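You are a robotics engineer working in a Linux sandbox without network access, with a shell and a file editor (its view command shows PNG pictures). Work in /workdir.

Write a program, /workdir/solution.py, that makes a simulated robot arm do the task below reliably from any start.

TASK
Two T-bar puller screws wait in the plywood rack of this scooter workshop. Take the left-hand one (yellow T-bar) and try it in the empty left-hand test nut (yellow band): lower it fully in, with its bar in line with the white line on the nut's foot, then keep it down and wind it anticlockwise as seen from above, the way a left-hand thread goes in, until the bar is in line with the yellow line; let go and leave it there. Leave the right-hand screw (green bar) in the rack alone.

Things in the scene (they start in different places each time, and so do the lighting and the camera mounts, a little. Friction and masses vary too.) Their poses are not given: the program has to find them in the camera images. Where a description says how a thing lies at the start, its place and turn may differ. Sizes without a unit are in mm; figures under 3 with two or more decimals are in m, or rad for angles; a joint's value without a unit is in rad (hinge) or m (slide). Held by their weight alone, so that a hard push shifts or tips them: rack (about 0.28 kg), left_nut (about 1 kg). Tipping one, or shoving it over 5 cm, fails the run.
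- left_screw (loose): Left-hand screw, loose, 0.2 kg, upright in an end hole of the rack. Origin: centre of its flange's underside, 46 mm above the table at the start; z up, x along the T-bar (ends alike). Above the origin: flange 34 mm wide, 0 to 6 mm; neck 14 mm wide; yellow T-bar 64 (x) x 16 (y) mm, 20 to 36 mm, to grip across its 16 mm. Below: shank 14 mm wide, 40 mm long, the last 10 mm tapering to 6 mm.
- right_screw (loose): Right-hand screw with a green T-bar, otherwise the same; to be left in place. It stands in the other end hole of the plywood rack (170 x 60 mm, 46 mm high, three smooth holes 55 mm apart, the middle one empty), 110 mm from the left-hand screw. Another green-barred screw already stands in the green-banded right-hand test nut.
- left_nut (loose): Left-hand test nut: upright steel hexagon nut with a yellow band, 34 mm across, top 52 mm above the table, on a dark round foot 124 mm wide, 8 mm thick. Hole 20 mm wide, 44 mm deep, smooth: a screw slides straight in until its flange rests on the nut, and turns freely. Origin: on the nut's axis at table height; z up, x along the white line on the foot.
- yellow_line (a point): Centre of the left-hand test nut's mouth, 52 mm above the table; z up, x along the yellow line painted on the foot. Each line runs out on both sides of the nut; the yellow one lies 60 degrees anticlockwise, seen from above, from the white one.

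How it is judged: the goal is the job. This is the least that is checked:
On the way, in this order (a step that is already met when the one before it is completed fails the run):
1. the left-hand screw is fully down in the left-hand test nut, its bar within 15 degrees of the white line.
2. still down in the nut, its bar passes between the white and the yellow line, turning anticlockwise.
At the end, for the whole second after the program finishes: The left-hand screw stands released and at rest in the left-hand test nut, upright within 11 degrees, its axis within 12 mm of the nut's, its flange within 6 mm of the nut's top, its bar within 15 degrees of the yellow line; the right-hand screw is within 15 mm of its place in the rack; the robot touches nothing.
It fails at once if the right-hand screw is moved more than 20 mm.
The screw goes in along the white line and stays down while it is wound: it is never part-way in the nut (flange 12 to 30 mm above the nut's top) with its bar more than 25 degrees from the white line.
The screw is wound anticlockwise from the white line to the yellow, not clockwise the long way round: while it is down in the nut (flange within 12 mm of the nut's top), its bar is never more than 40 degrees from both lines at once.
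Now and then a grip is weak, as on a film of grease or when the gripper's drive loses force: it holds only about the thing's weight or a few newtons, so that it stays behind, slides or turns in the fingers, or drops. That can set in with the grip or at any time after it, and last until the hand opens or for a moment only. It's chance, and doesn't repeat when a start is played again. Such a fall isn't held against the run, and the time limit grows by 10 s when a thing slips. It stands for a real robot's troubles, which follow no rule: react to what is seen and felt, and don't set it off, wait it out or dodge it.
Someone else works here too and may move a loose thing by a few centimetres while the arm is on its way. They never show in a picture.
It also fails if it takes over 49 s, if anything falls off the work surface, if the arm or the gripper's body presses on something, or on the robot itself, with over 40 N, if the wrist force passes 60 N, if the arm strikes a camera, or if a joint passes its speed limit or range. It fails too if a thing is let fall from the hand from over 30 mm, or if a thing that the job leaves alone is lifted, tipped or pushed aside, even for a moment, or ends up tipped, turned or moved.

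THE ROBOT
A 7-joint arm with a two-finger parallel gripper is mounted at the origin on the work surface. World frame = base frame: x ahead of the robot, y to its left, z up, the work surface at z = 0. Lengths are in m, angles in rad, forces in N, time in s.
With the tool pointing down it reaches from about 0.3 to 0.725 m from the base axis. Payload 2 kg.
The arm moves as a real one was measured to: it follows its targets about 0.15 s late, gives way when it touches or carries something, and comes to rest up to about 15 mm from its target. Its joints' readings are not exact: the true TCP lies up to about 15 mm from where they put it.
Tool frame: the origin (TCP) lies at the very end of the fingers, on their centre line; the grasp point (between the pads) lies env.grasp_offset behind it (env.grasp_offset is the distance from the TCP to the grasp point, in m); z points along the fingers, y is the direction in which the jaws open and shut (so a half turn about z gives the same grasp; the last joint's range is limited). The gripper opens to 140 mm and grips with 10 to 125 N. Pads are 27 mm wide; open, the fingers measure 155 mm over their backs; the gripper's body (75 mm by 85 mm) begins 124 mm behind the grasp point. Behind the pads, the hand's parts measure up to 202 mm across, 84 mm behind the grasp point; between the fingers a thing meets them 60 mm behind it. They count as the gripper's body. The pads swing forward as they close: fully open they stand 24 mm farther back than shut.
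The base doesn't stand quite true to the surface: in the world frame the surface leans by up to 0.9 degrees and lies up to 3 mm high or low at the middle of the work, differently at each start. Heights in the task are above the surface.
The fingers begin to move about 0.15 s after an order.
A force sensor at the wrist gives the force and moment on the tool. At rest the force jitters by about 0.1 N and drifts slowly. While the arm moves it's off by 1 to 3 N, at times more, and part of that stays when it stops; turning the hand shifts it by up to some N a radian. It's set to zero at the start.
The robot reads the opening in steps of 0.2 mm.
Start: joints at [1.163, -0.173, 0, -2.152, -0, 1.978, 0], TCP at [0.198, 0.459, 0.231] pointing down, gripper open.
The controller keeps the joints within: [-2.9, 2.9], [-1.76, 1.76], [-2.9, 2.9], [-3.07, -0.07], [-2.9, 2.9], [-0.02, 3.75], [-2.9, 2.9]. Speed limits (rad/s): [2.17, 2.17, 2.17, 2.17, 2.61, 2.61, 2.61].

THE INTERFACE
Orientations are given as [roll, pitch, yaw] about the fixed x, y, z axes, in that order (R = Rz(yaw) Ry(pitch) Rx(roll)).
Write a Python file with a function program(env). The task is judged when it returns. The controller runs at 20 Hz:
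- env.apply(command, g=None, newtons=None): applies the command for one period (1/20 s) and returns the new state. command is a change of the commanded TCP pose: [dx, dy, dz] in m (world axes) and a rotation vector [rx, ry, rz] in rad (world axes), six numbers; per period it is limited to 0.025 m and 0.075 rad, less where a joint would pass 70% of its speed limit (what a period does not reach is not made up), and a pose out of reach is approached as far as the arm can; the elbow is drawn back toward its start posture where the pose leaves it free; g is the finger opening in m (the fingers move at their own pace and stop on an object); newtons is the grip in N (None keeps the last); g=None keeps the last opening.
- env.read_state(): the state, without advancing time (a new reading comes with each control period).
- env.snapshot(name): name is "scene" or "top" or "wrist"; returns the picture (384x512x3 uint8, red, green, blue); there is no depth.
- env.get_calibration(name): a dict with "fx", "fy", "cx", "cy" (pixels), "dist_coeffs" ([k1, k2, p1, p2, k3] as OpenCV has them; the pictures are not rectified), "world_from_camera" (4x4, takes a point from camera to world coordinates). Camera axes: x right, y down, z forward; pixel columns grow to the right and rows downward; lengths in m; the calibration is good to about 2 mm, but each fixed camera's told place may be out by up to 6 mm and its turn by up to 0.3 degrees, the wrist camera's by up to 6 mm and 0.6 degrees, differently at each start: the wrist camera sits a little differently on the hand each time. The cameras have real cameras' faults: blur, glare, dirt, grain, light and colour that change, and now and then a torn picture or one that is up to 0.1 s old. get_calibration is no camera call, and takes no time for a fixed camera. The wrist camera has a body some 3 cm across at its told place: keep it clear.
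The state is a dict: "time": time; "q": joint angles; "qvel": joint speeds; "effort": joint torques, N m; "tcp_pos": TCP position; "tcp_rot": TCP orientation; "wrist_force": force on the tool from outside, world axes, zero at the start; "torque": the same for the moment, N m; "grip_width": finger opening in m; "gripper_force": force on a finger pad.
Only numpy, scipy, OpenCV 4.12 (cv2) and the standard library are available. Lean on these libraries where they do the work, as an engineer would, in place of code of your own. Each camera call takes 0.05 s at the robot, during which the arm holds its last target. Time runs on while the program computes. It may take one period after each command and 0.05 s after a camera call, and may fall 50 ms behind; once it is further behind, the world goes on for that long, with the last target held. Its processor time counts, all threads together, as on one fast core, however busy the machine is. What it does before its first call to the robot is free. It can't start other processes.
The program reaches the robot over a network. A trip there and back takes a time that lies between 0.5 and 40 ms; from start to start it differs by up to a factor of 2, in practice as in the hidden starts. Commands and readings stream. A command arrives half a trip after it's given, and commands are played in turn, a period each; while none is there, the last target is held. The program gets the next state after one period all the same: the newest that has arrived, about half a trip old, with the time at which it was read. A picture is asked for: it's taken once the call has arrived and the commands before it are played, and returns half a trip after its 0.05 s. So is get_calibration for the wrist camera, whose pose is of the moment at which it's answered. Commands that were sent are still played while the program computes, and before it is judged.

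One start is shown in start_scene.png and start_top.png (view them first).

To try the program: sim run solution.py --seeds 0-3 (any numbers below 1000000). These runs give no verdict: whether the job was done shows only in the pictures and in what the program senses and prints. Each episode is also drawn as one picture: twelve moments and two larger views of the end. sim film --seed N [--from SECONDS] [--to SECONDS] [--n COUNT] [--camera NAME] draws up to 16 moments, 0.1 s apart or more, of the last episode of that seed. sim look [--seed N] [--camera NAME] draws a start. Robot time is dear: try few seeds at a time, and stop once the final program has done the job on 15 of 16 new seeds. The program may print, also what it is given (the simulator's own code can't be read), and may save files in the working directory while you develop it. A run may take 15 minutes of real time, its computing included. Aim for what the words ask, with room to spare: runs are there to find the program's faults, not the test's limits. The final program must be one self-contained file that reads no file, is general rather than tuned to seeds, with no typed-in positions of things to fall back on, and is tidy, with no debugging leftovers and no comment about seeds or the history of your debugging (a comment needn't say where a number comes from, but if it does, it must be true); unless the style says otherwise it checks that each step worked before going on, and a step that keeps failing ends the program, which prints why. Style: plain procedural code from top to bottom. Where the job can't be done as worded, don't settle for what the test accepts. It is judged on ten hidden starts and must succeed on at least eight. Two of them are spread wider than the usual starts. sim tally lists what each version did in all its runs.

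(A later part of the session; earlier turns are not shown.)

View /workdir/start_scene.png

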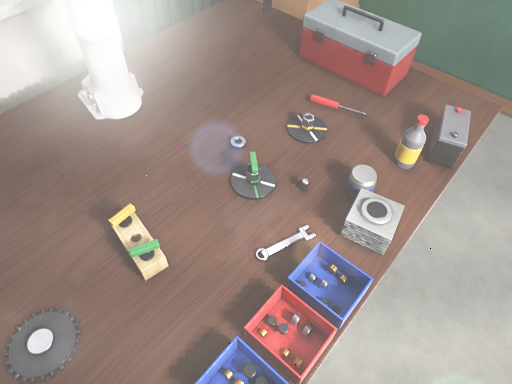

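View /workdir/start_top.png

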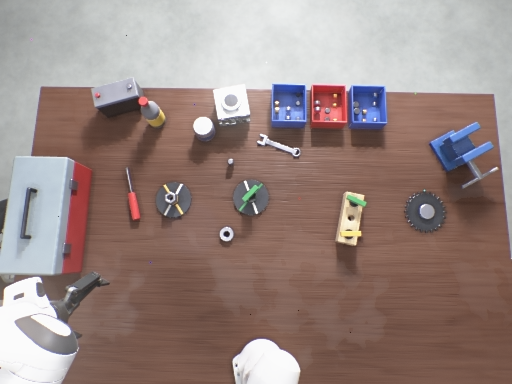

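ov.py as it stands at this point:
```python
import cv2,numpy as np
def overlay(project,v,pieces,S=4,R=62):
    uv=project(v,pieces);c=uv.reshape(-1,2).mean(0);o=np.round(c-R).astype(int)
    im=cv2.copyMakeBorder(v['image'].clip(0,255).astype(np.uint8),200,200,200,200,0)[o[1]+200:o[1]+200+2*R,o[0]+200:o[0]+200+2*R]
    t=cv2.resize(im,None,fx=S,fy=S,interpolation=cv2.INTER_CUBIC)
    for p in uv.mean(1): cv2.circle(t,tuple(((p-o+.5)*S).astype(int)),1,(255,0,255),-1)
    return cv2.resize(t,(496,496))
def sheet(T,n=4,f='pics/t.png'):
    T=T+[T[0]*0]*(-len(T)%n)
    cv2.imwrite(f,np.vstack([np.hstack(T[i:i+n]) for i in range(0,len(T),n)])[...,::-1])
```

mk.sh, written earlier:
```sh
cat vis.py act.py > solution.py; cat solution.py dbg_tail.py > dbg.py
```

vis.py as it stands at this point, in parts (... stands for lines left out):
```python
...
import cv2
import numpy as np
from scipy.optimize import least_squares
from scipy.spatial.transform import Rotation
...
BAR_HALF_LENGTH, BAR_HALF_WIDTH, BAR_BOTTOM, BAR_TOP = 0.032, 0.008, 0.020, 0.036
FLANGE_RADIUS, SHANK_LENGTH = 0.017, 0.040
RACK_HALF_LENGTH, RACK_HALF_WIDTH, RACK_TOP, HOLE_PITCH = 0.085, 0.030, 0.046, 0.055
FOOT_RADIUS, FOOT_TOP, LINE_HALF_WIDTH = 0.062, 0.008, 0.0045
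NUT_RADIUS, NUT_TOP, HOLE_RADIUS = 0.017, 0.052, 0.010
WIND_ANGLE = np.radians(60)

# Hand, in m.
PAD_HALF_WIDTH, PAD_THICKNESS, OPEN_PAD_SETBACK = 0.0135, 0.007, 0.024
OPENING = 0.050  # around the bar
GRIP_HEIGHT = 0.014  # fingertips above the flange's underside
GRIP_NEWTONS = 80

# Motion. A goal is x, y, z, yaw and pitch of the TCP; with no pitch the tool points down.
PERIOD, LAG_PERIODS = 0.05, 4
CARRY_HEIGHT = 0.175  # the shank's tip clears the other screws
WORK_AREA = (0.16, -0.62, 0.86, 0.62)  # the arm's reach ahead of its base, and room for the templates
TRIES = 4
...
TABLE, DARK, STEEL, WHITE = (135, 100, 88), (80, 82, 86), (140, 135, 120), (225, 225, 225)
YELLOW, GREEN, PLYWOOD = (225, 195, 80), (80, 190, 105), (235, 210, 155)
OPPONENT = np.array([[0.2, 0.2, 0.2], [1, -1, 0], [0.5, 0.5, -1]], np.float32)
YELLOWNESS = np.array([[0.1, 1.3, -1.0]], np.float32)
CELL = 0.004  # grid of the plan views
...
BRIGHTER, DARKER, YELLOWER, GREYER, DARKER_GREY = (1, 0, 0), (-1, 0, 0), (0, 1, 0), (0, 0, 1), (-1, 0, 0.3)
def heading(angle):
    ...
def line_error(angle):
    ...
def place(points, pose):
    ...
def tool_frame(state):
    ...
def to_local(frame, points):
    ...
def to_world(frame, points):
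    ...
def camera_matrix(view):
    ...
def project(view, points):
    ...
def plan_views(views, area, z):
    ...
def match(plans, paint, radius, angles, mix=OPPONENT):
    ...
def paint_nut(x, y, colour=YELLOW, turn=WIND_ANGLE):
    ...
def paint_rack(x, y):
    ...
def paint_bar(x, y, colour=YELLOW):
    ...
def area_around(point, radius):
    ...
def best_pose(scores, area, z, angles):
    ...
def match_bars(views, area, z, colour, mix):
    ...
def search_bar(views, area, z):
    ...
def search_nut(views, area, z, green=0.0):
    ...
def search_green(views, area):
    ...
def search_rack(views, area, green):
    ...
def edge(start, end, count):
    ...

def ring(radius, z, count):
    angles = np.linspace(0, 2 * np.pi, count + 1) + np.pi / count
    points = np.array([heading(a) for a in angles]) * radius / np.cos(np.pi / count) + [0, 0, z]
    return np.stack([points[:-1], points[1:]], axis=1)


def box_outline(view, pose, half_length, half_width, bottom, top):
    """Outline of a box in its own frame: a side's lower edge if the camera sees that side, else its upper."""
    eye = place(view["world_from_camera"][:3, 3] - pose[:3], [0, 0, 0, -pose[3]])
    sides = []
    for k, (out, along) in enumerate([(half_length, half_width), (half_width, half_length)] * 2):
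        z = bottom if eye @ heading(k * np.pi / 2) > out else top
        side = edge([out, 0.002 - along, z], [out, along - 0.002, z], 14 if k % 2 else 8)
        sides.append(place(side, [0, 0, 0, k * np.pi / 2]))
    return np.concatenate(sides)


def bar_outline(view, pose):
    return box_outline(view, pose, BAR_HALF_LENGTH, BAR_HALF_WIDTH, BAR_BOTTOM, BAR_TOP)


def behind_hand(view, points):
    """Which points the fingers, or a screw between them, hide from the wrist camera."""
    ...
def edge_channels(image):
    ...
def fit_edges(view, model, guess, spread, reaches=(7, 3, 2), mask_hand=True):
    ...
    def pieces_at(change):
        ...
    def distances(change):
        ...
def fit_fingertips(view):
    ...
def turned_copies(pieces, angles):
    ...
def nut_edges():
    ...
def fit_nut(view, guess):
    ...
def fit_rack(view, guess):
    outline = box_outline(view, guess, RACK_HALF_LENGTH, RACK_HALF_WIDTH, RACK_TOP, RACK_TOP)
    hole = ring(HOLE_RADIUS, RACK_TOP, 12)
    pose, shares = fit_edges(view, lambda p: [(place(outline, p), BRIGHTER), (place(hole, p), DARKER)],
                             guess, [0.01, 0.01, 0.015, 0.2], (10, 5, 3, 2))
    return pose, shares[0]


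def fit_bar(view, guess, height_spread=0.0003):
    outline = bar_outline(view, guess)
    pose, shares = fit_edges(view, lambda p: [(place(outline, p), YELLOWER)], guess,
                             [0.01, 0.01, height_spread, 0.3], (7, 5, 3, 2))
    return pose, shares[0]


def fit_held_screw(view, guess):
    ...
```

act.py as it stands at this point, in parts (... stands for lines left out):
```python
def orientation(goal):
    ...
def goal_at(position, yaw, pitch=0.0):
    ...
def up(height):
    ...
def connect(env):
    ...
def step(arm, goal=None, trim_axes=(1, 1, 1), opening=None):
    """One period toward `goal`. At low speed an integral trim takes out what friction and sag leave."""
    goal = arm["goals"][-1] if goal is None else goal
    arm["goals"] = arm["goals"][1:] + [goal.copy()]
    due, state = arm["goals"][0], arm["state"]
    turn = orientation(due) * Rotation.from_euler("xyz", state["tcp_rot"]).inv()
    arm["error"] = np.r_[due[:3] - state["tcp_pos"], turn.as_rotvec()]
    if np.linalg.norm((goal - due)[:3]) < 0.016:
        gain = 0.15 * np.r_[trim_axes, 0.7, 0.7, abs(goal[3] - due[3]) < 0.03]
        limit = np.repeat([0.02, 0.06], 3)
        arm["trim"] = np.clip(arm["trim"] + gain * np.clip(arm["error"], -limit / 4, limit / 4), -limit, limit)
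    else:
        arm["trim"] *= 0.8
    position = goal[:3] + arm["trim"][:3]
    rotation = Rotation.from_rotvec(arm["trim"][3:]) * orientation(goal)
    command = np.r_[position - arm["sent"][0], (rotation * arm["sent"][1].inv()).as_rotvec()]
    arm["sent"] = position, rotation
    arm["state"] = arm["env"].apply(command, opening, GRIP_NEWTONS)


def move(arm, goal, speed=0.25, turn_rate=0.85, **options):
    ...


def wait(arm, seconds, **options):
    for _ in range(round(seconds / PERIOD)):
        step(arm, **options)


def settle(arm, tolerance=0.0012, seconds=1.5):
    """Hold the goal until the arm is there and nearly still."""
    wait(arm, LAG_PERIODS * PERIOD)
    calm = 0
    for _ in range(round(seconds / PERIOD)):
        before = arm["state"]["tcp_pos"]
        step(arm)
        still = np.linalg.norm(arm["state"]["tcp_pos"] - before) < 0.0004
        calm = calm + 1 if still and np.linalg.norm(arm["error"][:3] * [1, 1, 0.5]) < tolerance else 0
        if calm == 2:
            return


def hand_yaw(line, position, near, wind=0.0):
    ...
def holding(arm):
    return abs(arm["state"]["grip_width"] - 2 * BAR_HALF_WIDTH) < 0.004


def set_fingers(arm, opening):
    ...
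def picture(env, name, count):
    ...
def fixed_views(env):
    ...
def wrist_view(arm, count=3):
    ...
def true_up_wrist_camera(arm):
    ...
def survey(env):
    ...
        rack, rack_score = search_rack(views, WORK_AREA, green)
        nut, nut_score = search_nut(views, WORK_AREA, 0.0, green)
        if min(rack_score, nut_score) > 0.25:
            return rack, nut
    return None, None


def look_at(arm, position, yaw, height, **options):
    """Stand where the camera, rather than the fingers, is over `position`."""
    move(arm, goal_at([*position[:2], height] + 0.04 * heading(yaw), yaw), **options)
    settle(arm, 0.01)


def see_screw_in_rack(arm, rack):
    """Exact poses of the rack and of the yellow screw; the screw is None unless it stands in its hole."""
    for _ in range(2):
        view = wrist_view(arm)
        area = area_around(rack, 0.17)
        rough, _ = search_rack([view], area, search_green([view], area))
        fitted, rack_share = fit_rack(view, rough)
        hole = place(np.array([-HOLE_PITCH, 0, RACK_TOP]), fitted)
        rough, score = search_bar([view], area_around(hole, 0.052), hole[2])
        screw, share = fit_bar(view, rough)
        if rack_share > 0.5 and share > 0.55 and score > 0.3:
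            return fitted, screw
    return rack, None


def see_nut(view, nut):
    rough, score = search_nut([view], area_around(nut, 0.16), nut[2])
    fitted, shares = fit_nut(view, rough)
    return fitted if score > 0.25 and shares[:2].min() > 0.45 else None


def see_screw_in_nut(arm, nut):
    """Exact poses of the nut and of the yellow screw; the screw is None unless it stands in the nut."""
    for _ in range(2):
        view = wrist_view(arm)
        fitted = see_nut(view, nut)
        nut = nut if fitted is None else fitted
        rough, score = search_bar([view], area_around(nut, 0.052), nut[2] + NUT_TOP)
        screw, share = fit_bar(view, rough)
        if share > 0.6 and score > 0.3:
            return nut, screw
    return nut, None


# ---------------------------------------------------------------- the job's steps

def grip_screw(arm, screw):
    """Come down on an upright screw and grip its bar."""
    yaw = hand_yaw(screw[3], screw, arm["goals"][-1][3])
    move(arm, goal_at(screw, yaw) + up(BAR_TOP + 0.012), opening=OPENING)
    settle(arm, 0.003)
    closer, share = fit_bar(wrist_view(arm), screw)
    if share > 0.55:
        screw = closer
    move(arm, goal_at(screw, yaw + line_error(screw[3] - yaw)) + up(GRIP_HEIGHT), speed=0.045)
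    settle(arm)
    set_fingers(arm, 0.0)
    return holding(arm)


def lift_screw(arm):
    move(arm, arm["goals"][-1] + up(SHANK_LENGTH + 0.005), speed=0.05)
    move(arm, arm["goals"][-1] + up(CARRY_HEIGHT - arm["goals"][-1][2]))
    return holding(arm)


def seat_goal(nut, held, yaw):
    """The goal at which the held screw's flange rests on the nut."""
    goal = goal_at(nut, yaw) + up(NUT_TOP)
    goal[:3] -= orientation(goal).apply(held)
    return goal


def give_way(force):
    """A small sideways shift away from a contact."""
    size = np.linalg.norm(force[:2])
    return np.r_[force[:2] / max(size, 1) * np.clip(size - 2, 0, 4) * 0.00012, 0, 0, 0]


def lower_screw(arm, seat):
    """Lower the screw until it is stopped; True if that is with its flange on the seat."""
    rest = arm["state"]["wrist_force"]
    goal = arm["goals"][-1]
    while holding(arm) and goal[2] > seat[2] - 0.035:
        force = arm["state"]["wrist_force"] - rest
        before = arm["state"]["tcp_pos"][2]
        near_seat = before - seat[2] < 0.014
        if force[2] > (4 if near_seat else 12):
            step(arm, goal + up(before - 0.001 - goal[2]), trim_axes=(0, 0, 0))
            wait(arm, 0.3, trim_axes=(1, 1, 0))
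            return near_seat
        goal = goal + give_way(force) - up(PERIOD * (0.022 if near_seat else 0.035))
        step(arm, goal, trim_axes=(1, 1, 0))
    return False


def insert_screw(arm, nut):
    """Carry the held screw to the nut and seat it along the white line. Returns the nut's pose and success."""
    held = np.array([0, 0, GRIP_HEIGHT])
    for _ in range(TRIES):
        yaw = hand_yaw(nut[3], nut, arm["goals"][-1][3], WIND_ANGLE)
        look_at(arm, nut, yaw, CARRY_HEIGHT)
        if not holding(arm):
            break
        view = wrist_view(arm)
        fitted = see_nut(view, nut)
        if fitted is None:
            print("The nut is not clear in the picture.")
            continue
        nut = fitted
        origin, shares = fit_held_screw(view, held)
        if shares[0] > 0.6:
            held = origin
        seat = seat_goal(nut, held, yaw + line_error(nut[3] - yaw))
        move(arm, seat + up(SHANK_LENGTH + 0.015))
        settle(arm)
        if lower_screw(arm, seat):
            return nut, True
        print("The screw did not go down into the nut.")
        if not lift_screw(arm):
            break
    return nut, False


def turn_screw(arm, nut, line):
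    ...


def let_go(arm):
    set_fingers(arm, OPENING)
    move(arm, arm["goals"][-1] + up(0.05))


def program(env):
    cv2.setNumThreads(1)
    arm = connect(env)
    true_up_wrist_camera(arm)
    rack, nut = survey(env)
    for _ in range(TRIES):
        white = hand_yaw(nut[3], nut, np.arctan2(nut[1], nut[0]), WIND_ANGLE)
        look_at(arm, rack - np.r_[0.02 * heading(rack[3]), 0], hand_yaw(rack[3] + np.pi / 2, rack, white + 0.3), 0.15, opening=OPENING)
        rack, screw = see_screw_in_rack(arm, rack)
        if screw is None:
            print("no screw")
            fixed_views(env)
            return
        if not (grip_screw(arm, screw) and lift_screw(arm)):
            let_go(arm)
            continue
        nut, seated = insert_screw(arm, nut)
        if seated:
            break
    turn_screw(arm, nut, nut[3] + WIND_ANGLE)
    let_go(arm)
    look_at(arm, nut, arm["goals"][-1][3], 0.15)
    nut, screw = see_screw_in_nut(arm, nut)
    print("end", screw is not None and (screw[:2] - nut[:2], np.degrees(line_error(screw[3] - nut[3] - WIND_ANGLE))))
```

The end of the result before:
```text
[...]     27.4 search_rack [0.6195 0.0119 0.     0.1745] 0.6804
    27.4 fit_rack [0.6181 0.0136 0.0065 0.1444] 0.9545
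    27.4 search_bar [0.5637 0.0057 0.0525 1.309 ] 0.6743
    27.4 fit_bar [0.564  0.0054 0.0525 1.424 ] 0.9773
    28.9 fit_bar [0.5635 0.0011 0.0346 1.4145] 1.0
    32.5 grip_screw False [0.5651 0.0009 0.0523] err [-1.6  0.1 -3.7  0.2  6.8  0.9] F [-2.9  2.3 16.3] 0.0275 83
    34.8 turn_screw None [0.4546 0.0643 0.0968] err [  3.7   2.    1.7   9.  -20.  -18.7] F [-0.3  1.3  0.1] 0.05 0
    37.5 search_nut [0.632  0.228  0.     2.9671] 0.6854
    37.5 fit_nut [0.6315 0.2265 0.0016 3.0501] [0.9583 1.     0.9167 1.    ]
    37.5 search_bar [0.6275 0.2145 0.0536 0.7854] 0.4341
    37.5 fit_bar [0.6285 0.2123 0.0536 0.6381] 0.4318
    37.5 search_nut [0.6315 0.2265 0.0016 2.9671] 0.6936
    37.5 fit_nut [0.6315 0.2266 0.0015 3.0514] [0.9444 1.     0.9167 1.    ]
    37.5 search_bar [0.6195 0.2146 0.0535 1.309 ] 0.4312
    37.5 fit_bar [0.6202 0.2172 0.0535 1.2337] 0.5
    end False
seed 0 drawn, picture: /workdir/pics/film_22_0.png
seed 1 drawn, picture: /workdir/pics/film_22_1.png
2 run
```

```bash
cd /workdir; cat > show.py <<'E'
import sys,pickle,vis
from vis import *
from ov import *
np.set_printoptions(precision=4,suppress=True,linewidth=200)
T=[];fe=vis.fit_edges
def w(view,model,*a,**k):
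    r=fe(view,model,*a,**k);P=np.concatenate([p for p,_ in model(r[0])]);T.append(overlay(project,view,P,R=62 if n!='fit_rack' else 124,S=4 if n!='fit_rack' else 2));return r
vis.fit_edges=w
for key in sys.argv[3:]:
    L=pickle.load(open(f'data/r{key}.pkl','rb'));cnt={}
    for n,t,v,a,r in L['calls']:
        if n[4:] in sys.argv[1].split(',') and n[:4]=='fit_':
            cnt[n]=cnt.get(n,0)+1
            if cnt[n]>int(sys.argv[2]): continue
            v['image']=v['image'].astype(np.float32);print(key,n,round(t,1),*getattr(vis,n)(v,*a))
sheet(T,3,'pics/t.jpg')
E
python3 show.py held_screw,bar 2 99165 36501
python3 - <<'E'
import pickle,numpy as np
np.set_printoptions(precision=1,suppress=True,linewidth=200)
L=pickle.load(open('/workdir/data/r99165.pkl','rb'));p=np.array([.1982,.4588,.2299])
for i,(c,g,s) in enumerate(L['s']):
    p=p+c[:3]
    if (5.8<s['time']<10.6 or 12.6<s['time']<18.7) and i%2: print(round(s['time'],2),p*1e3,s['tcp_pos']*1e3,np.degrees(s['tcp_rot']),s['wrist_force'],round(s['grip_width'],4),round(s['gripper_force']))
E
```

View /workdir/pics/t.jpg

```text
99165 fit_bar 4.0 [0.6216 0.203  0.0566 1.5795] 0.5909090909090909
99165 fit_bar 5.8 [0.6188 0.2031 0.0565 1.5486] 0.6590909090909091
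99165 fit_held_screw 12.6 [-0.0046  0.0002  0.0057] [0.6364 1.    ]
99165 fit_held_screw 19.8 [-0.0044  0.0003  0.0055] [0.9091 1.    ]
36501 fit_bar 5.3 [0.5616 0.0071 0.0523 1.4144] 1.0
36501 fit_bar 7.3 [0.5609 0.0029 0.0391 1.4152] 1.0
5.85 [627.9 201.3 109.1] [623.9 202.4 105.2] [-179.7    0.    90.7] [-0.4 -0.  -0.1] 0.05 0
6.17 [627.1 201.1 107.6] [623.9 203.5 105.5] [-179.8    0.    90.9] [-0.5  0.1  0. ] 0.05 0
6.28 [626.1 201.  103.6] [624.  203.4 105.5] [-179.8    0.    90.9] [-0.3  0.1  0.2] 0.05 0
6.38 [624.9 200.9  97.6] [623.6 203.4 104.5] [-179.8   -0.    90.9] [0.1 0.3 0.3] 0.05 0
6.47 [623.7 200.8  90.2] [622.2 203.2 100.7] [-179.7   -0.    90.9] [-0.5  0.5  1. ] 0.05 0
6.58 [623.  200.8  82.5] [619.9 202.6  94.5] [-179.7   -0.1   90.9] [-0.6 -0.1  0.3] 0.05 0
6.67 [622.8 201.   75.9] [617.4 202.   87.4] [-179.8   -0.1   90.9] [-0.5 -0.   0.5] 0.05 0
6.78 [623.4 201.4  71.3] [615.8 201.8  80.3] [-179.8   -0.1   90.7] [-0.7 -0.3  0.1] 0.05 0
6.88 [624.4 201.7  69.4] [615.4 202.1  74.1] [-179.9   -0.1   90.2] [-0.5 -0.2  0.2] 0.05 0
6.97 [625.4 202.   69.3] [616.1 202.7  69.9] [180.   -0.1  89.8] [-0.3  0.2  0. ] 0.05 0
7.08 [626.1 202.1  69.7] [617.  203.1  68.2] [179.9  -0.2  89.5] [-0.4  0.1 -0.1] 0.05 0
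7.17 [626.6 202.   70.4] [617.6 203.2  68.2] [179.8  -0.2  89.2] [-0.5  0.4 -0. ] 0.05 0
7.28 [626.9 202.   71. ] [617.9 203.   68.2] [179.7  -0.2  89. ] [-0.3  0.1 -0.2] 0.05 0
7.38 [627.2 202.   71.7] [618.2 202.9  68.5] [179.7  -0.1  88.8] [0.  0.1 0. ] 0.05 0
7.47 [627.3 202.1  72.2] [619.1 203.2  69.2] [179.6  -0.2  88.6] [-0.3  0.1 -0.1] 0.05 0
7.58 [627.1 202.   72.6] [620.  203.5  70. ] [179.5  -0.2  88.6] [-0.3  0.3  0. ] 0.05 0
7.67 [626.7 201.9  72.6] [620.6 203.7  70.6] [179.4  -0.2  88.6] [-0.5  0.1  0.2] 0.05 0
7.78 [626.1 201.7  72.6] [621.  203.8  70.9] [179.4  -0.2  88.6] [-0.4  0.2  0.1] 0.05 0
7.88 [625.5 201.5  72.4] [621.  203.9  70.9] [179.4  -0.2  88.6] [-0.3  0.3 -0.3] 0.05 0
7.97 [624.8 201.2  72.3] [621.  203.8  70.9] [179.4  -0.2  88.7] [-0.5  0.  -0.1] 0.05 0
8.07 [624.2 201.   72.2] [620.9 203.8  70.8] [179.4  -0.2  88.7] [-0.1  0.3  0. ] 0.05 0
8.18 [623.5 200.8  72.1] [620.9 203.8  70.8] [179.4  -0.2  88.7] [-0.2  0.3  0.1] 0.05 0
8.28 [622.9 200.6  72. ] [620.9 203.9  70.8] [179.4  -0.2  88.8] [-0.2  0.2 -0.2] 0.05 0
8.38 [622.3 200.3  71.9] [620.9 203.8  70.7] [179.4  -0.2  88.8] [-0.2  0.2 -0.4] 0.05 0
8.47 [621.6 200.1  71.9] [620.9 203.8  70.7] [179.4  -0.2  88.8] [-0.3  0.1  0.3] 0.05 0
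8.57 [621.  199.9  71.8] [620.9 203.9  70.7] [179.4  -0.2  88.8] [-0.4 -0.   0. ] 0.05 0
8.68 [621.  199.9  71.8] [620.9 203.8  70.7] [179.4  -0.2  88.8] [-0.5  0.  -0.1] 0.05 0
8.78 [621.  199.9  71.8] [620.9 203.8  70.7] [179.4  -0.2  88.7] [ 0.1  0.  -0.1] 0.0459 0
8.88 [621.  199.9  71.8] [620.8 203.9  70.6] [179.4  -0.2  88.7] [-0.4 -0.1 -0.2] 0.0214 0
8.97 [621.  199.9  71.8] [620.8 204.   71.4] [179.5  -0.2  88.7] [-0.  -0.3 -1.1] 0.0124 80
9.07 [621.  199.9  71.8] [620.4 203.9  71.1] [179.6  -0.2  88.7] [-0.4  0.   0.1] 0.0124 80
9.18 [620.5 199.6  73. ] [620.4 203.9  71.1] [179.6  -0.2  88.7] [-0.5 -0.   0.4] 0.0124 80
9.28 [620.  199.4  76.7] [620.4 203.9  71.1] [179.7  -0.1  88.7] [-0.1  0.4 -0.4] 0.0124 80
9.38 [619.5 199.1  82.7] [619.8 203.6  71.3] [179.9  -0.1  88.7] [-0.3  0.1 -2.3] 0.0124 80
9.47 [619.3 199.   91. ] [619.4 203.3  72.9] [-179.9    0.    88.7] [-0.5 -0.1 -2.5] 0.0124 80
9.57 [619.  198.9 100.3] [620.9 203.7  77.3] [-179.9    0.1   88.7] [-0.3  0.  -2.9] 0.0124 80
9.68 [618.3 198.7 109.2] [622.8 204.3  84.7] [-179.9    0.1   88.7] [-0.  -0.3 -2.3] 0.0124 80
9.78 [617.  198.3 116.7] [623.2 204.5  94.3] [-179.8    0.    88.7] [-0.3  0.2 -2.2] 0.0124 80
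9.88 [615.7 197.9 122. ] [622.5 204.4 104.2] [-179.8    0.    88.7] [-0.4  0.3 -1.8] 0.0124 80
9.97 [614.7 197.6 124.1] [620.9 203.9 112.3] [-179.8   -0.    88.7] [-1.   0.3 -1.7] 0.0124 80
10.07 [614.2 197.4 128.7] [619.4 203.5 117.7] [-179.8   -0.    88.7] [-0.7  0.3 -1.3] 0.0124 80
10.18 [615.  198.5 139.4] [618.6 203.2 119.9] [-179.8    0.    88.7] [-0.2  0.2 -2.1] 0.0124 80
10.28 [616.4 200.1 153.6] [618.2 203.1 123. ] [-179.8    0.    88.7] [-0.9 -0.5 -3.4] 0.0124 80
10.38 [617.3 201.2 167.4] [619.4 204.1 132.6] [180.   -0.1  88.8] [-0.4 -0.2 -3.8] 0.0124 80
10.47 [617.8 201.9 175.5] [621.2 205.5 148.7] [179.7  -0.3  88.8] [ 0.2  0.1 -2. ] 0.0124 80
10.57 [617.4 201.1 177.1] [621.8 206.4 165.1] [179.4  -0.5  88.9] [-0.4 -0.1 -0.4] 0.0124 80
12.97 [563.    3.  175.3] [561.8   7.1 175.2] [-179.5    0.3   19.8] [ 0.7 -0.2 -2. ] 0.0124 80
13.07 [558.8   0.3 162.9] [561.7   7.1 174.5] [-179.5    0.2   19.7] [ 1.2  0.  -1.4] 0.0124 80
13.18 [553.1  -3.2 146. ] [559.9   5.7 169.2] [-179.5    0.3   19.5] [ 1.5  0.2 -0.1] 0.0124 80
13.28 [547.6  -6.8 129.6] [553.8   2.2 156.7] [-179.4    0.6   19.2] [ 0.8  0.3 -1.6] 0.0124 80
13.38 [543.7  -9.5 117.6] [545.5  -2.6 139.5] [-179.3    1.    18.7] [ 0.6  0.1 -2.1] 0.0124 80
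13.47 [542.1 -10.4 113.1] [538.8  -7.1 122.5] [-179.3    1.3   18.2] [-0.3 -0.5 -2.5] 0.0124 80
13.57 [543.6 -10.6 113.1] [535.2  -9.8 110.8] [-179.3    1.4   17.9] [ 0.2 -1.  -3.9] 0.0124 80
13.68 [545.1 -10.7 114.1] [535.5 -10.2 107.5] [-179.4    1.3   17.9] [ 0.3 -0.4 -3. ] 0.0124 80
13.78 [546.6 -10.7 115.6] [538.   -9.4 108.1] [-179.5    0.9   17.8] [ 0.6 -0.4 -1.8] 0.0124 80
13.88 [547.6 -11.  116.9] [539.7  -8.7 108.5] [-179.6    0.6   17.6] [ 0.3 -0.1 -2. ] 0.0124 80
13.97 [548.1 -11.5 118. ] [541.1  -8.5 109.4] [-179.6    0.4   17.4] [-0.  -0.3 -1.5] 0.0124 80
14.07 [548.2 -12.  118.8] [541.8  -8.7 110.5] [-179.6    0.3   17.2] [ 0.1 -0.3 -1.9] 0.0124 80
14.18 [548.2 -12.5 119.3] [542.2  -9.2 111.7] [-179.6    0.2   17. ] [-0.1 -0.2 -1.9] 0.0124 80
14.28 [548.  -12.8 119.5] [542.7  -9.4 112.7] [-179.7    0.1   16.9] [ 0.1 -0.6 -1.9] 0.0124 80
14.38 [547.7 -13.  119.4] [542.9  -9.5 113.3] [-179.6   -0.    16.9] [-0.  -0.6 -1.7] 0.0124 80
14.47 [547.4 -13.2 119.1] [543.   -9.4 113.5] [-179.7   -0.    16.9] [ 0.1 -0.6 -1.8] 0.0124 80
14.57 [547.  -13.5 118.8] [543.   -9.5 113.5] [-179.7   -0.    16.9] [ 0.1 -0.5 -1.8] 0.0124 80
14.68 [546.6 -13.7 118.5] [543.   -9.5 113.5] [-179.7   -0.    17. ] [ 0.2 -0.4 -2.1] 0.0124 80
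14.78 [546.3 -13.9 118.2] [543.   -9.7 113.5] [-179.8    0.    17. ] [ 0.4 -0.4 -2. ] 0.0124 80
14.88 [545.9 -14.1 117.9] [543.   -9.9 113.5] [-179.8    0.    17.1] [ 0.4 -0.4 -2.1] 0.0124 80
14.97 [545.5 -14.2 117.6] [543.  -10.1 113.5] [-179.9    0.    17.1] [ 0.5 -0.3 -2. ] 0.0124 80
15.07 [545.2 -14.2 117.3] [542.9 -10.3 113.4] [-179.9    0.1   17.1] [ 0.6 -0.4 -1.9] 0.0124 80
15.18 [544.8 -14.2 117. ] [542.7 -10.4 113.2] [-179.9    0.1   17.2] [ 0.6 -0.3 -1.8] 0.0124 80
15.28 [544.6 -14.1 113.5] [542.2 -10.3 112.8] [-179.9    0.2   17.2] [ 0.7 -0.5 -2. ] 0.0124 80
15.38 [544.5 -14.1 110. ] [541.7 -10.3 111.8] [-179.9    0.2   17.1] [ 0.9 -0.5 -1.7] 0.0124 80
15.47 [544.6 -14.1 106.5] [540.7 -10.3 109.4] [-180.     0.1   17.1] [ 0.7 -0.5 -1.9] 0.0124 80
15.57 [545.  -14.1 103. ] [539.5 -10.2 106.4] [-180.     0.    17.1] [ 0.6 -0.7 -1.5] 0.0124 80
15.68 [545.8 -14.1  99.5] [538.6 -10.2 103.7] [180.   -0.   17.1] [ 1.  -0.4 -1.7] 0.0124 80
15.78 [546.7 -14.1  96. ] [538.5 -10.1 100.9] [180.   -0.1  17.1] [ 0.4 -0.2 -2. ] 0.0124 80
15.88 [547.7 -14.2  92.5] [538.7 -10.   97.8] [179.9  -0.1  17.1] [ 0.3 -0.1 -1.5] 0.0124 80
15.97 [548.6 -14.2  89. ] [538.8  -9.9  94.1] [180.   -0.   17.1] [-0.3  0.3 -1.6] 0.0124 80
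16.07 [549.5 -14.3  85.5] [539.  -10.   90.1] [180.    0.1  17.1] [-0.3  0.2 -1.4] 0.0124 80
16.18 [550.3 -14.4  82. ] [539.1  -9.9  86.2] [180.    0.2  17.1] [-0.8  0.3 -1.5] 0.0124 80
16.27 [551.1 -14.5  78.5] [539.2  -9.9  82.7] [-180.     0.3   17.2] [-1.   0.4 -1.4] 0.0124 80
16.38 [551.9 -14.6  75. ] [539.3 -10.   79.2] [-180.     0.4   17.2] [-1.8  0.3 -1.6] 0.0124 80
16.48 [552.5 -14.6  71.5] [539.3 -10.   75.7] [-180.     0.5   17.2] [-1.6  1.  -1.4] 0.0124 80
16.57 [552.8 -14.6  68. ] [540.3 -10.3  74. ] [180.    0.4  17.1] [-1.8  0.1  1.9] 0.0124 80
16.68 [553.  -14.5  64.5] [541.3 -10.7  73.9] [180.    0.2  17.1] [-3.1  0.6  6.6] 0.0124 81
16.77 [552.5 -14.2  61. ] [541.5 -10.8  73.8] [179.9   0.2  17.1] [-4.4  0.5 11.2] 0.0124 81
16.88 [552.5 -14.1  77.3] [541.5 -10.8  73.7] [179.9   0.2  17.1] [-5.3  0.5 15.6] 0.0124 82
16.98 [550.  -13.2  76.4] [541.7 -10.7  74.1] [179.9   0.1  17.1] [-2.2 -0.1  0.7] 0.0124 80
17.07 [549.7 -12.9  76.4] [541.8 -10.7  74.1] [180.    0.1  17.1] [-2.4  0.   1. ] 0.0124 80
17.18 [549.3 -12.7  76.6] [541.8 -10.7  74.1] [180.    0.1  17.1] [-2.2 -0.3  1.4] 0.0124 80
17.27 [549.  -12.4  78.9] [541.8 -10.7  74.1] [180.    0.1  17.1] [-2.2 -0.3  1.4] 0.0124 80
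17.38 [548.7 -12.2  83.5] [541.8 -10.7  74.1] [180.    0.1  17.1] [-1.9 -0.7  0.2] 0.0124 80
17.48 [548.3 -12.   90.6] [541.9 -10.6  74.3] [180.    0.1  17.1] [-1.8 -0.5 -2.8] 0.0124 80
17.57 [547.9 -11.8  99.6] [542.7 -10.4  76.1] [179.9  -0.1  17.1] [-2.1 -0.5 -3.6] 0.0124 80
17.68 [547.1 -11.7 108.8] [545.4 -10.   81.8] [179.8  -0.7  17.1] [-2.  -0.2 -3.4] 0.0124 80
17.77 [545.6 -11.7 117. ] [548.3  -9.5  91.2] [179.6  -1.4  17.2] [-0.8 -0.5 -2.9] 0.0124 80
17.88 [544.1 -11.9 123.6] [548.4  -9.2 102.1] [179.6  -1.7  17.2] [-0.3 -0.4 -2.6] 0.0124 80
17.98 [542.6 -12.1 127.3] [549.2  -8.9 112.6] [179.5  -2.1  17.2] [ 0.4  0.1 -1.1] 0.0124 80
18.07 [541.1 -12.5 128.4] [548.8  -8.6 120.1] [179.5  -2.2  17.2] [ 0.8  0.  -1. ] 0.0124 80
18.18 [539.6 -12.9 135.9] [546.9  -8.6 122.9] [179.6  -2.   17.2] [ 0.7 -0.3 -1.9] 0.0124 80
18.27 [540.  -11.8 147.6] [545.   -8.8 123.8] [179.7  -1.8  17.1] [ 0.4 -0.4 -3.1] 0.0124 80
18.38 [540.2 -11.1 161.7] [544.6  -8.9 129.1] [179.8  -1.5  17.1] [ 0.4 -0.  -3.1] 0.0124 80
18.48 [540.4 -10.7 172.6] [546.   -8.5 141.6] [179.9  -1.4  17.2] [ 0.8 -0.3 -3.4] 0.0124 80
18.57 [540.5 -10.4 176.4] [547.3  -8.1 157.7] [179.9  -1.4  17.2] [ 0.5 -0.1 -1.2] 0.0124 80
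18.68 [543.1  -9.8 177.9] [547.   -7.8 170.4] [179.9  -1.4  17.2] [ 1.1 -0.3 -0.2] 0.0124 80
```

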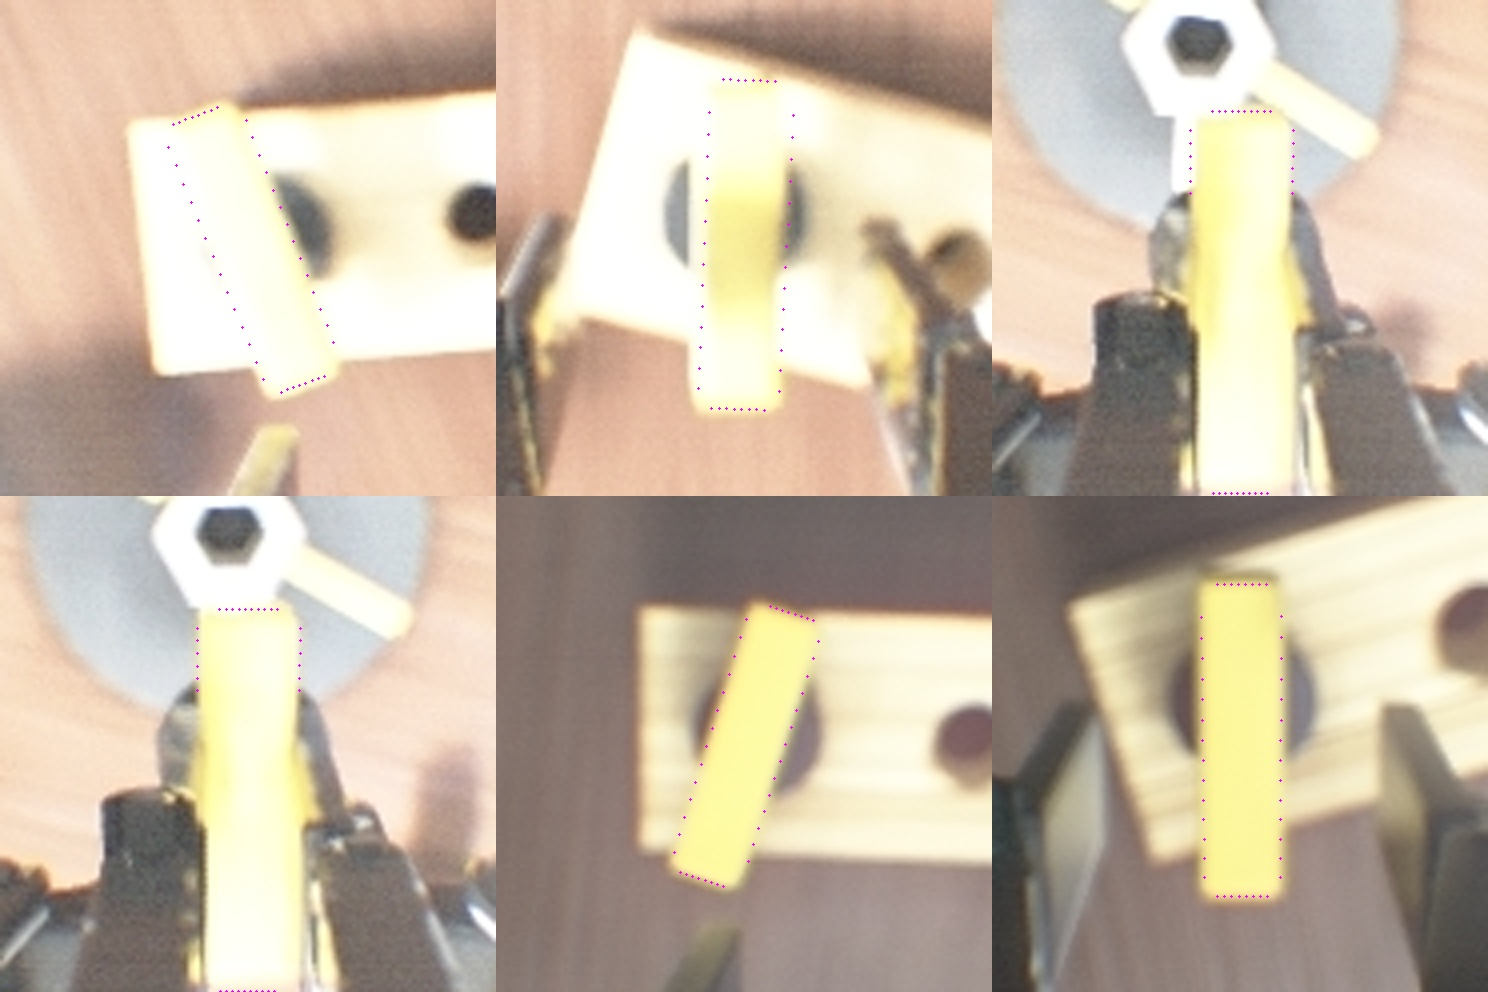

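```bash
cd /workdir; cat > ed.py <<'E'
class F:
    def __init__(s,f): s.f=f;s.s=open(f).read()
    def rep(s,a,b):
        assert s.s.count(a)==1,(s.s.count(a),a)
        s.s=s.s.replace(a,b)
    def fn(s,name,new):
        a=s.s.index('def '+name+'(');b=s.s.find('\n\n\n',a);b=len(s.s)-1 if b<0 else b
        s.s=s.s[:a]+new.strip('\n')+s.s[b:] if new else s.s[:a]+s.s[b+3:]
    def save(s): open(s.f,'w').write(s.s)
E
python3 - <<'E'
from ed import F
v=F('vis.py')
v.fn('bar_outline','')
v.fn('box_outline','''
def rectangle(half_length, half_width, z):
    end = edge([half_length, 0.002 - half_width, z], [half_length, half_width - 0.002, z], 8)
    side = edge([half_length - 0.002, half_width, z], [0.002 - half_length, half_width, z], 14)
    return turned_copies(np.concatenate([end, side]), [0, np.pi])
''')
v.fn('fit_bar','''
def fit_bar(view, guess):
    """Pose of an upright screw whose height is known."""
    outline = rectangle(BAR_HALF_LENGTH, BAR_HALF_WIDTH, BAR_TOP)
    pose, shares = fit_edges(view, lambda p: [(place(outline, p), YELLOWER)], guess,
                             [0.01, 0.01, 0, 0.3], (7, 5, 3, 2))
    return pose, shares[0]
''')
v.fn('fit_nut','''
def fit_nut(view, guess, height_spread):
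    edges = nut_edges()
    return fit_edges(view, lambda p: [(place(pieces, p), colour) for pieces, colour in edges],
                     guess, [0.01, 0.01, height_spread, 0.2])
''')
v.rep("box_outline(view, guess, RACK_HALF_LENGTH, RACK_HALF_WIDTH, RACK_TOP, RACK_TOP)","rectangle(RACK_HALF_LENGTH, RACK_HALF_WIDTH, RACK_TOP)")
v.rep("GRIP_HEIGHT = 0.014","GRIP_HEIGHT = 0.014")
v.rep("TRIES = 4\n","RISE_SWERVE = 0.004  # joint friction swings the hand this far outward as it starts to rise\nTRIES = 4\n")
v.save()
a=F('act.py')
a.rep("tolerance=0.0012, seconds=1.5):","tolerance=0.002, seconds=0.9, **options):")
a.rep("    wait(arm, LAG_PERIODS * PERIOD)\n","    wait(arm, LAG_PERIODS * PERIOD, **options)\n")
a.rep("        step(arm)\n        still","        step(arm, **options)\n        still")
a.rep('return abs(arm["state"]["grip_width"] - 2 * BAR_HALF_WIDTH) < 0.004','return BAR_HALF_WIDTH < arm["state"]["grip_width"] < 2.5 * BAR_HALF_WIDTH')
a.rep("0.04 * heading(yaw)","0.05 * heading(yaw)")
a.fn('see_screw_in_rack','''
def see_screw(view, hole, reach=0.012):
    """Pose of the yellow screw if it stands within `reach` of the mouth of `hole`, else None."""
    rough, score = search_bar([view], area_around(hole, 0.04 + reach), hole[2])
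    screw, share = fit_bar(view, rough)
    return screw if share > 0.55 and score > 0.3 else None


def see_screw_in_rack(arm, rack):
    """Exact poses of the rack and of the yellow screw; the screw is None unless it stands in its hole."""
    for _ in range(2):
        view = wrist_view(arm)
        area = area_around(rack, 0.17)
        rough, _ = search_rack([view], area, search_green([view], area))
        fitted, share = fit_rack(view, rough)
        if share > 0.5:
            rack = fitted
            screw = see_screw(view, yellow_hole(rack))
            if screw is not None:
                return rack, screw
    return rack, None
''')
a.rep("def look_at(",'''def yellow_hole(rack):
    return place(np.array([-HOLE_PITCH, 0, RACK_TOP]), rack)


def look_at(''')
a.rep("def see_nut(view, nut):","def see_nut(view, nut, height_spread=0.01):")
a.rep("fit_nut(view, rough)","fit_nut(view, rough, height_spread)")
a.rep('''        rough, score = search_bar([view], area_around(nut, 0.052), nut[2] + NUT_TOP)
        screw, share = fit_bar(view, rough)
        if share > 0.6 and score > 0.3:
''','''        screw = see_screw(view, nut[:3] + [0, 0, NUT_TOP])
        if screw is not None:
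''')
a.fn('grip_screw','''
def grip_screw(arm, screw, yaw):
    """Come down on an upright screw and grip its bar. Returns its origin in the tool frame, or None."""
    move(arm, goal_at(screw, yaw) + up(BAR_TOP + 0.016), speed=0.1, opening=OPENING)
    settle(arm, 0.004, trim_axes=(1, 1, 0))
    closer = see_screw(wrist_view(arm), screw, 0.04)
    if closer is not None and np.linalg.norm(closer[:2] - screw[:2]) > 0.005:
        screw, yaw = closer, yaw + line_error(closer[3] - yaw)
        move(arm, goal_at(screw, yaw) + up(BAR_TOP + 0.016))
        settle(arm, 0.004)
    elif closer is not None:
        screw = (screw + closer) / 2
    move(arm, goal_at(screw, yaw) + up(GRIP_HEIGHT), speed=0.035)
    settle(arm)
    set_fingers(arm, 0.0)
    return to_local(tool_frame(arm["state"]), screw[:3]) * [1, 0, 1] if holding(arm) else None
''')
a.fn('lift_screw','''
def lift_screw(arm):
    """Draw the screw slowly out of its hole, then rise to the carrying height."""
    outward = heading(bearing(arm["goals"][-1]))
    arm["trim"][:3] -= (arm["trim"][:3] @ outward + RISE_SWERVE) * outward
    arm["trim"][3:5] = 0
    for _ in range(20):
        step(arm, arm["goals"][-1] + up((SHANK_LENGTH + 0.005) / 20))
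    move(arm, arm["goals"][-1] + up(CARRY_HEIGHT - arm["goals"][-1][2]))
    return holding(arm)
''')
a.fn('hand_yaw','''
def bearing(position):
    return np.arctan2(position[1], position[0])


def hand_yaw(line, position, near, wind=0.0):
    """The yaw along `line` that is closest to `near` and leaves the last joint room, also to wind on."""
    options = line_error(line - bearing(position)) + np.pi * np.arange(-1, 2)
    options = bearing(position) + options[(abs(options) < 2.2) & (abs(options + wind) < 2.2)]
    return options[np.argmin(abs(options - near))]
''')
a.rep("np.clip(size - 2, 0, 4) * 0.00012","np.clip(size - 1.2, 0, 3) * 0.0002")
a.rep("before - seat[2] < 0.014","before - seat[2] < 0.02")
a.rep("(0.022 if near_seat else 0.035)","0.028")
a.rep("before - 0.001 - goal[2]), trim_axes=(0, 0, 0))","before - 0.003 - arm[\"trim\"][2] - goal[2]), trim_axes=(0, 0, 0))")
a.fn('insert_screw','''
def insert_screw(arm, nut, held, first_seen):
    """Carry the held screw to the nut and seat it along the white line. Returns the nut's pose and success."""
    for _ in range(TRIES):
        yaw = hand_yaw(nut[3], nut, arm["goals"][-1][3], WIND_ANGLE)
        look_at(arm, nut, yaw, CARRY_HEIGHT)
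        if not holding(arm):
            break
        view = wrist_view(arm)
        fitted = see_nut(view, nut)
        if fitted is None:
            print("The nut is not clear in the picture.")
            continue
        nut = fitted
        seen, shares = fit_held_screw(view, first_seen)
        slip = seen - first_seen
        if shares.min() < 0.6 or np.linalg.norm(slip) < 0.004:
            slip = 0
        hover = up(SHANK_LENGTH + 0.022)
        seat = seat_goal(nut, held + slip, yaw)
        move(arm, seat + hover, speed=0.08, trim_axes=(1, 1, 0))
        settle(arm, 0.003, trim_axes=(1, 1, 0))
        closer = see_nut(wrist_view(arm), nut, 0)
        if closer is not None:
            if np.linalg.norm(closer[:2] - nut[:2]) > 0.006:
                print("The nut is no longer where it was seen.")
                continue
            nut[:2] = (nut[:2] + closer[:2]) / 2
            seat = seat_goal(nut, held + slip, yaw)
        if lower_screw(arm, seat + hover, seat):
            return nut, True
        print("The screw did not go down into the nut.")
        if not (holding(arm) and lift_screw(arm)):
            break
    return nut, False
''')
a.rep("goal = goal_at(nut, yaw) + up(NUT_TOP)","goal = goal_at(nut, yaw + line_error(nut[3] - yaw)) + up(NUT_TOP)")
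a.rep("def lower_screw(arm, seat)","def lower_screw(arm, goal, seat)")
a.rep('''    goal = arm["goals"][-1]
    while''','''    while''')
a.fn('program','''
def program(env):
    cv2.setNumThreads(1)
    arm = connect(env)
    true_up_wrist_camera(arm)
    rack, nut = survey(env)
    for _ in range(TRIES):
        look_at(arm, yellow_hole(rack), hand_yaw(rack[3] + np.pi / 2, rack, arm["goals"][-1][3] / 2), 0.15, opening=OPENING)
        rack, screw = see_screw_in_rack(arm, rack)
        if screw is None:
            print("no screw")
            survey(env)
            return
        held = grip_screw(arm, screw, hand_yaw(screw[3], screw, arm["goals"][-1][3]))
        if held is not None:
            first_seen, _ = fit_held_screw(wrist_view(arm), held)
            if lift_screw(arm):
                nut, seated = insert_screw(arm, nut, held, first_seen)
                if seated:
                    break
        let_go(arm)
    else:
        return
    turn_screw(arm, nut, nut[3] + WIND_ANGLE)
    let_go(arm)
    look_at(arm, nut, arm["goals"][-1][3], 0.15)
    nut, screw = see_screw_in_nut(arm, nut)
    print("end", screw is not None and (screw[:2] - nut[:2], np.degrees(line_error(screw[3] - nut[3] - WIND_ANGLE))))
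''')
a.save()
E
sh mk.sh; sim run dbg.py --seeds 0-3 | grep -v search_
```

```text
seed 0: ran (23.69 s, 1.04 s of it while the program computed)
  peaks (forces smoothed over 0.04 s; joint_speed as a share of its limit): {'wrist_N': 9.55, 'joint_speed': 0.37}
  printed:
    log 99165
    0.0 fit_fingertips [ 0.0021 -0.0024 -0.0017 -0.004 ] 0.9375
    4.2 fit_rack [0.5701 0.218  0.0094 2.8713] 0.8864
    4.2 fit_bar [0.621  0.2026 0.0554 1.5778] 0.7045
    6.1 fit_bar [0.6199 0.2042 0.0554 1.5673] 0.6136
    9.0 grip_screw [-0.0014 -0.      0.0142] [0.6231 0.2047 0.0696] err [-2.7 -1.3 -0.2 -3.4  9.5 -0.6] F [-0.5  0.  -0.6] 0.0125 79
    9.0 fit_held_screw [-0.005   0.0005  0.0101] [0.6818 1.    ]
    10.8 lift_screw True [0.6244 0.2068 0.1572] err [-3.8 -2.9  8.5 -7.8  6.4 -4.7] F [-0.8 -0.5 -1.5] 0.0125 79
    12.8 fit_nut [ 0.5376 -0.0116  0.0004  0.2922] [0.9839 1.     0.8333 0.9167]
    12.8 fit_held_screw [-0.0038  0.0007  0.0089] [0.9091 1.    ]
    14.8 fit_nut [ 0.5361 -0.0108  0.0004  2.3909] [0.9778 0.5    0.     0.    ]
    17.6 lower_screw True [ 0.538  -0.0112  0.0723] err [ 0.1  0.4 -3.7  2.  -0.7 -0. ] F [-1.9 -0.   5.6] 0.0125 80
    19.8 turn_screw None [ 0.5386 -0.0087  0.0724] err [-1.5 -1.1 -3.7 -0.3  2.5 30. ] F [-3.8  1.8  8. ] 0.0125 80
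    22.0 fit_nut [ 0.539  -0.0084  0.0026  0.2981] [1.     0.7031 0.125  0.    ]
    22.0 fit_bar [ 0.5392 -0.0119  0.0546  1.3283] 0.75
    end (array([ 0.0002, -0.0034]), np.float64(-0.9727047773071532))
seed 1: stopped at 49.00 s: out of time (49.0 s, 1.38 s of it while the program computed)
  peaks (forces smoothed over 0.04 s; joint_speed as a share of its limit): {'wrist_N': 13.1, 'joint_speed': 0.59}
  printed:
    log 36501
    0.0 fit_fingertips [ 0.002   0.0029 -0.0003 -0.0019] 0.9875
    4.5 fit_rack [0.6195 0.0173 0.006  0.137 ] 0.8636
    4.5 fit_bar [0.5644 0.0091 0.052  1.4182] 1.0
    6.4 fit_bar [0.5632 0.0073 0.052  1.4117] 1.0
    9.3 grip_screw [-0.0006 -0.      0.0153] [0.5666 0.0084 0.0674] err [-2.8 -0.2 -1.4 -1.6  9.4 -6.4] F [-0.2  0.1 -2.3] 0.0121 81
    9.3 fit_held_screw [-0.012   0.0017 -0.0071] [0.6364 1.    ]
    11.2 lift_screw True [0.5684 0.0102 0.1581] err [-4.4 -1.7  8.8 -6.5  7.  -5.4] F [ 0.2  0.3 -1.3] 0.0121 81
    13.6 fit_nut [ 0.6339  0.2243 -0.0001  3.0473] [0.9692 1.     0.9167 1.    ]
    13.6 fit_held_screw [-0.0004  0.0012  0.0154] [1. 1.]
    15.7 fit_nut [ 0.6351  0.2257 -0.0001  3.054 ] [1.   1.   0.25 0.  ]
    18.2 lower_screw False [0.6245 0.226  0.1125] err [-1.1 -0.5 -4.1 -1.4  2.2 -0.3] F [-1.1 -0.5  5.3] 0.0121 82
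    The screw did not go down into the nut.
    19.6 lift_screw True [0.6232 0.2249 0.1641] err [ 0.8  0.9  1.4 -1.9  2.1  2.3] F [-1.  -0.1 -2.2] 0.0121 81
    20.9 fit_nut [ 0.6341  0.2242 -0.0001  3.0513] [0.9385 1.     0.9167 1.    ]
    20.9 fit_held_screw [-0.0002  0.0012  0.0161] [1. 1.]
    23.0 fit_nut [ 0.635   0.2261 -0.0001  3.0626] [1.   1.   0.25 0.  ]
    25.6 lower_screw False [0.6242 0.2259 0.1127] err [-0.9 -0.4 -4.1 -1.   2.6 -1.1] F [-1.2 -0.4  5.3] 0.0121 82
    The screw did not go down into the nut.
    27.0 lift_screw True [0.6234 0.2245 0.164 ] err [ 0.3  1.5  1.5 -0.4  2.3  0.8] F [-0.5  0.5 -2.3] 0.0121 81
    28.3 fit_nut [ 0.6343  0.2241 -0.0003  3.0511] [0.9538 1.     0.9167 1.    ]
    28.3 fit_held_screw [-0.0003  0.0012  0.0159] [1. 1.]
    30.4 fit_nut [ 0.635   0.2262 -0.0003  3.0633] [0.9512 1.     0.25   0.    ]
    33.0 lower_screw False [0.6242 0.2263 0.1127] err [-0.9 -0.8 -4.1 -1.7  2.   1.3] F [-1.7 -0.3  5.6] 0.0121 82
    The screw did not go down into the nut.
    34.3 lift_screw True [0.6227 0.2258 0.1642] err [ 1.1  0.   1.3 -1.6  2.3  1.3] F [-0.9 -0.4 -2.5] 0.0121 81
    35.7 fit_nut [ 0.6342  0.2241 -0.0007  3.0507] [0.9385 1.     0.9167 1.    ]
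    35.7 fit_held_screw [-0.0003  0.0012  0.0158] [1. 1.]
    37.8 fit_nut [ 0.6349  0.2262 -0.0007  3.064 ] [1.   1.   0.25 0.  ]
    40.3 lower_screw False [0.6241 0.2263 0.1127] err [-1.  -0.7 -4.  -1.7  2.   1.3] F [-1.8 -0.2  5.7] 0.0121 82
    The screw did not go down into the nut.
    41.7 lift_screw True [0.6225 0.2257 0.1643] err [ 1.2  0.1  1.3 -1.7  2.5  1.3] F [-1.   0.5 -2.9] 0.0121 81
    44.9 fit_rack [0.6169 0.0132 0.0065 0.1283] 0.9545
    44.9 fit_bar [ 0.5705 -0.0095  0.0525  0.128 ] 0.5682
    47.4 fit_bar [ 0.6155 -0.0064  0.0525  0.1402] 0.6136
seed 2: ran (31.67 s, 1.1 s of it while the program computed)
  peaks (forces smoothed over 0.04 s; joint_speed as a share of its limit): {'wrist_N': 11.8, 'joint_speed': 0.56}; upsets: ['left_nut was moved 19 mm at 3.6 s']
  printed:
    log 36508
    0.0 fit_fingertips [ 0.0034 -0.0023  0.0021  0.0009] 0.95
    5.7 fit_rack [ 0.5881 -0.2894  0.005   2.9072] 0.9091
    5.7 fit_bar [ 0.6411 -0.3022  0.051   1.6792] 0.8864
    7.8 fit_bar [ 0.6398 -0.3022  0.051   1.6936] 0.7955
    9.9 grip_screw [ 0.001  -0.      0.0127] [ 0.6421 -0.303   0.0637] err [-1.6  0.8  1.3  1.1  2.3  1.6] F [-0.1 -0.1  0.5] 0.0124 80
    9.9 fit_held_screw [0.0009 0.0009 0.0139] [0.9545 1.    ]
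    11.7 lift_screw True [ 0.6445 -0.3018  0.1585] err [-3.9 -0.2  8.3 -1.  10.9 -4.1] F [ 0.1  0.4 -1.1] 0.0145 32
    14.6 fit_nut [ 0.5067 -0.1007  0.      2.6104] [0.8679 1.     0.4167 1.    ]
    14.6 fit_held_screw [-0.0054  0.0005 -0.0001] [0.8636 1.    ]
    16.3 fit_nut [ 0.5056 -0.1001  0.      2.6183] [0.8889 1.     0.25   0.    ]
    17.9 lower_screw False [ 0.5114 -0.1037  0.1019] err [-0.9  0.2 -4.   3.  10.5  2.4] F [-1.6 -0.1  7.2] 0.015 30
    The screw did not go down into the nut.
    19.3 lift_screw True [ 0.5123 -0.1034  0.16  ] err [-0.8 -0.2  3.9 -0.6  1.3  2.5] F [-0.3 -0.4 -2.5] 0.0148 32
    20.6 fit_nut [ 0.5049 -0.1005  0.0008  2.6174] [0.8125 1.     0.875  0.6667]
    20.6 fit_held_screw [-0.0002  0.0004  0.0058] [0.7727 1.    ]
    22.4 fit_nut [ 0.5058 -0.1002  0.0008  2.6177] [0.907 1.    0.    0.   ]
    25.3 lower_screw True [ 0.5062 -0.1006  0.0627] err [-1.  -0.2 -3.8  0.5  3.3  3.6] F [-1.2  0.   2.2] 0.0148 33
    27.6 turn_screw None [ 0.5063 -0.1006  0.0627] err [-0.6 -0.1 -3.8 -0.5  3.6  5.1] F [-0.8 -0.8  2.5] 0.0148 33
    30.1 fit_nut [ 0.5055 -0.0995  0.0011  2.6216] [0.8889 0.7969 0.25   0.    ]
    30.1 fit_bar [ 0.507  -0.1016  0.0531  0.5047] 1.0
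    end (array([ 0.0015, -0.0022]), np.float64(-1.2862407310315769))
seed 3: ran (23.38 s, 0.95 s of it while the program computed)
  peaks (forces smoothed over 0.04 s; joint_speed as a share of its limit): {'wrist_N': 6.77, 'joint_speed': 0.6}; upsets: ['left_nut was moved 25 mm at 2.4 s']
  printed:
    log 76238
    0.0 fit_fingertips [-0.0014 -0.001  -0.0032  0.0003] 0.9
    4.2 fit_rack [0.5537 0.0396 0.0087 0.4009] 0.9091
    4.2 fit_bar [0.5021 0.0175 0.0547 1.8179] 0.9773
    6.0 fit_bar [0.5016 0.0153 0.0547 1.803 ] 0.75
    8.1 grip_screw [ 0.0002 -0.      0.0127] [0.5034 0.0166 0.0674] err [-1.5 -0.2  1.3 -1.   1.2  0.2] F [-0.5 -0.5  1.5] 0.0116 82
    8.1 fit_held_screw [0.0001 0.001  0.0182] [1. 1.]
    9.9 lift_screw True [0.5067 0.0187 0.1564] err [ -4.4  -1.9   9.2  -7.3   5.8 -10.1] F [ 0.4 -0.2 -1.4] 0.0116 81
    12.8 fit_nut [ 0.5363  0.3099 -0.0009  2.747 ] [0.8615 1.     0.6667 0.625 ]
    12.8 fit_held_screw [0.0006 0.0008 0.0175] [1. 1.]
    14.6 fit_nut [ 0.5373  0.3114 -0.0009  2.762 ] [1.  1.  0.5 0. ]
    17.1 lower_screw True [0.5366 0.3114 0.0771] err [-0.  -0.6 -3.3 -1.  -1.5  0.4] F [-1.5 -0.6  4.7] 0.0116 82
    19.4 turn_screw None [0.5361 0.3109 0.0769] err [ 0.5 -0.4 -3.2 -0.3 -1.6 28.5] F [-3.2 -0.4  5.6] 0.0116 82
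    21.8 fit_nut [0.5382 0.3124 0.0013 2.7488] [0.9722 0.7031 0.125  0.    ]
    21.8 fit_bar [0.5372 0.3096 0.0533 0.6134] 1.0
    end (array([-0.001 , -0.0028]), np.float64(-2.3535516609996434))
seed 0 drawn, picture: /workdir/pics/film_26_0.png
seed 1 drawn, picture: /workdir/pics/film_26_1.png
seed 2 drawn, picture: /workdir/pics/film_26_2.png
seed 3 drawn, picture: /workdir/pics/film_26_3.png
4 run
```

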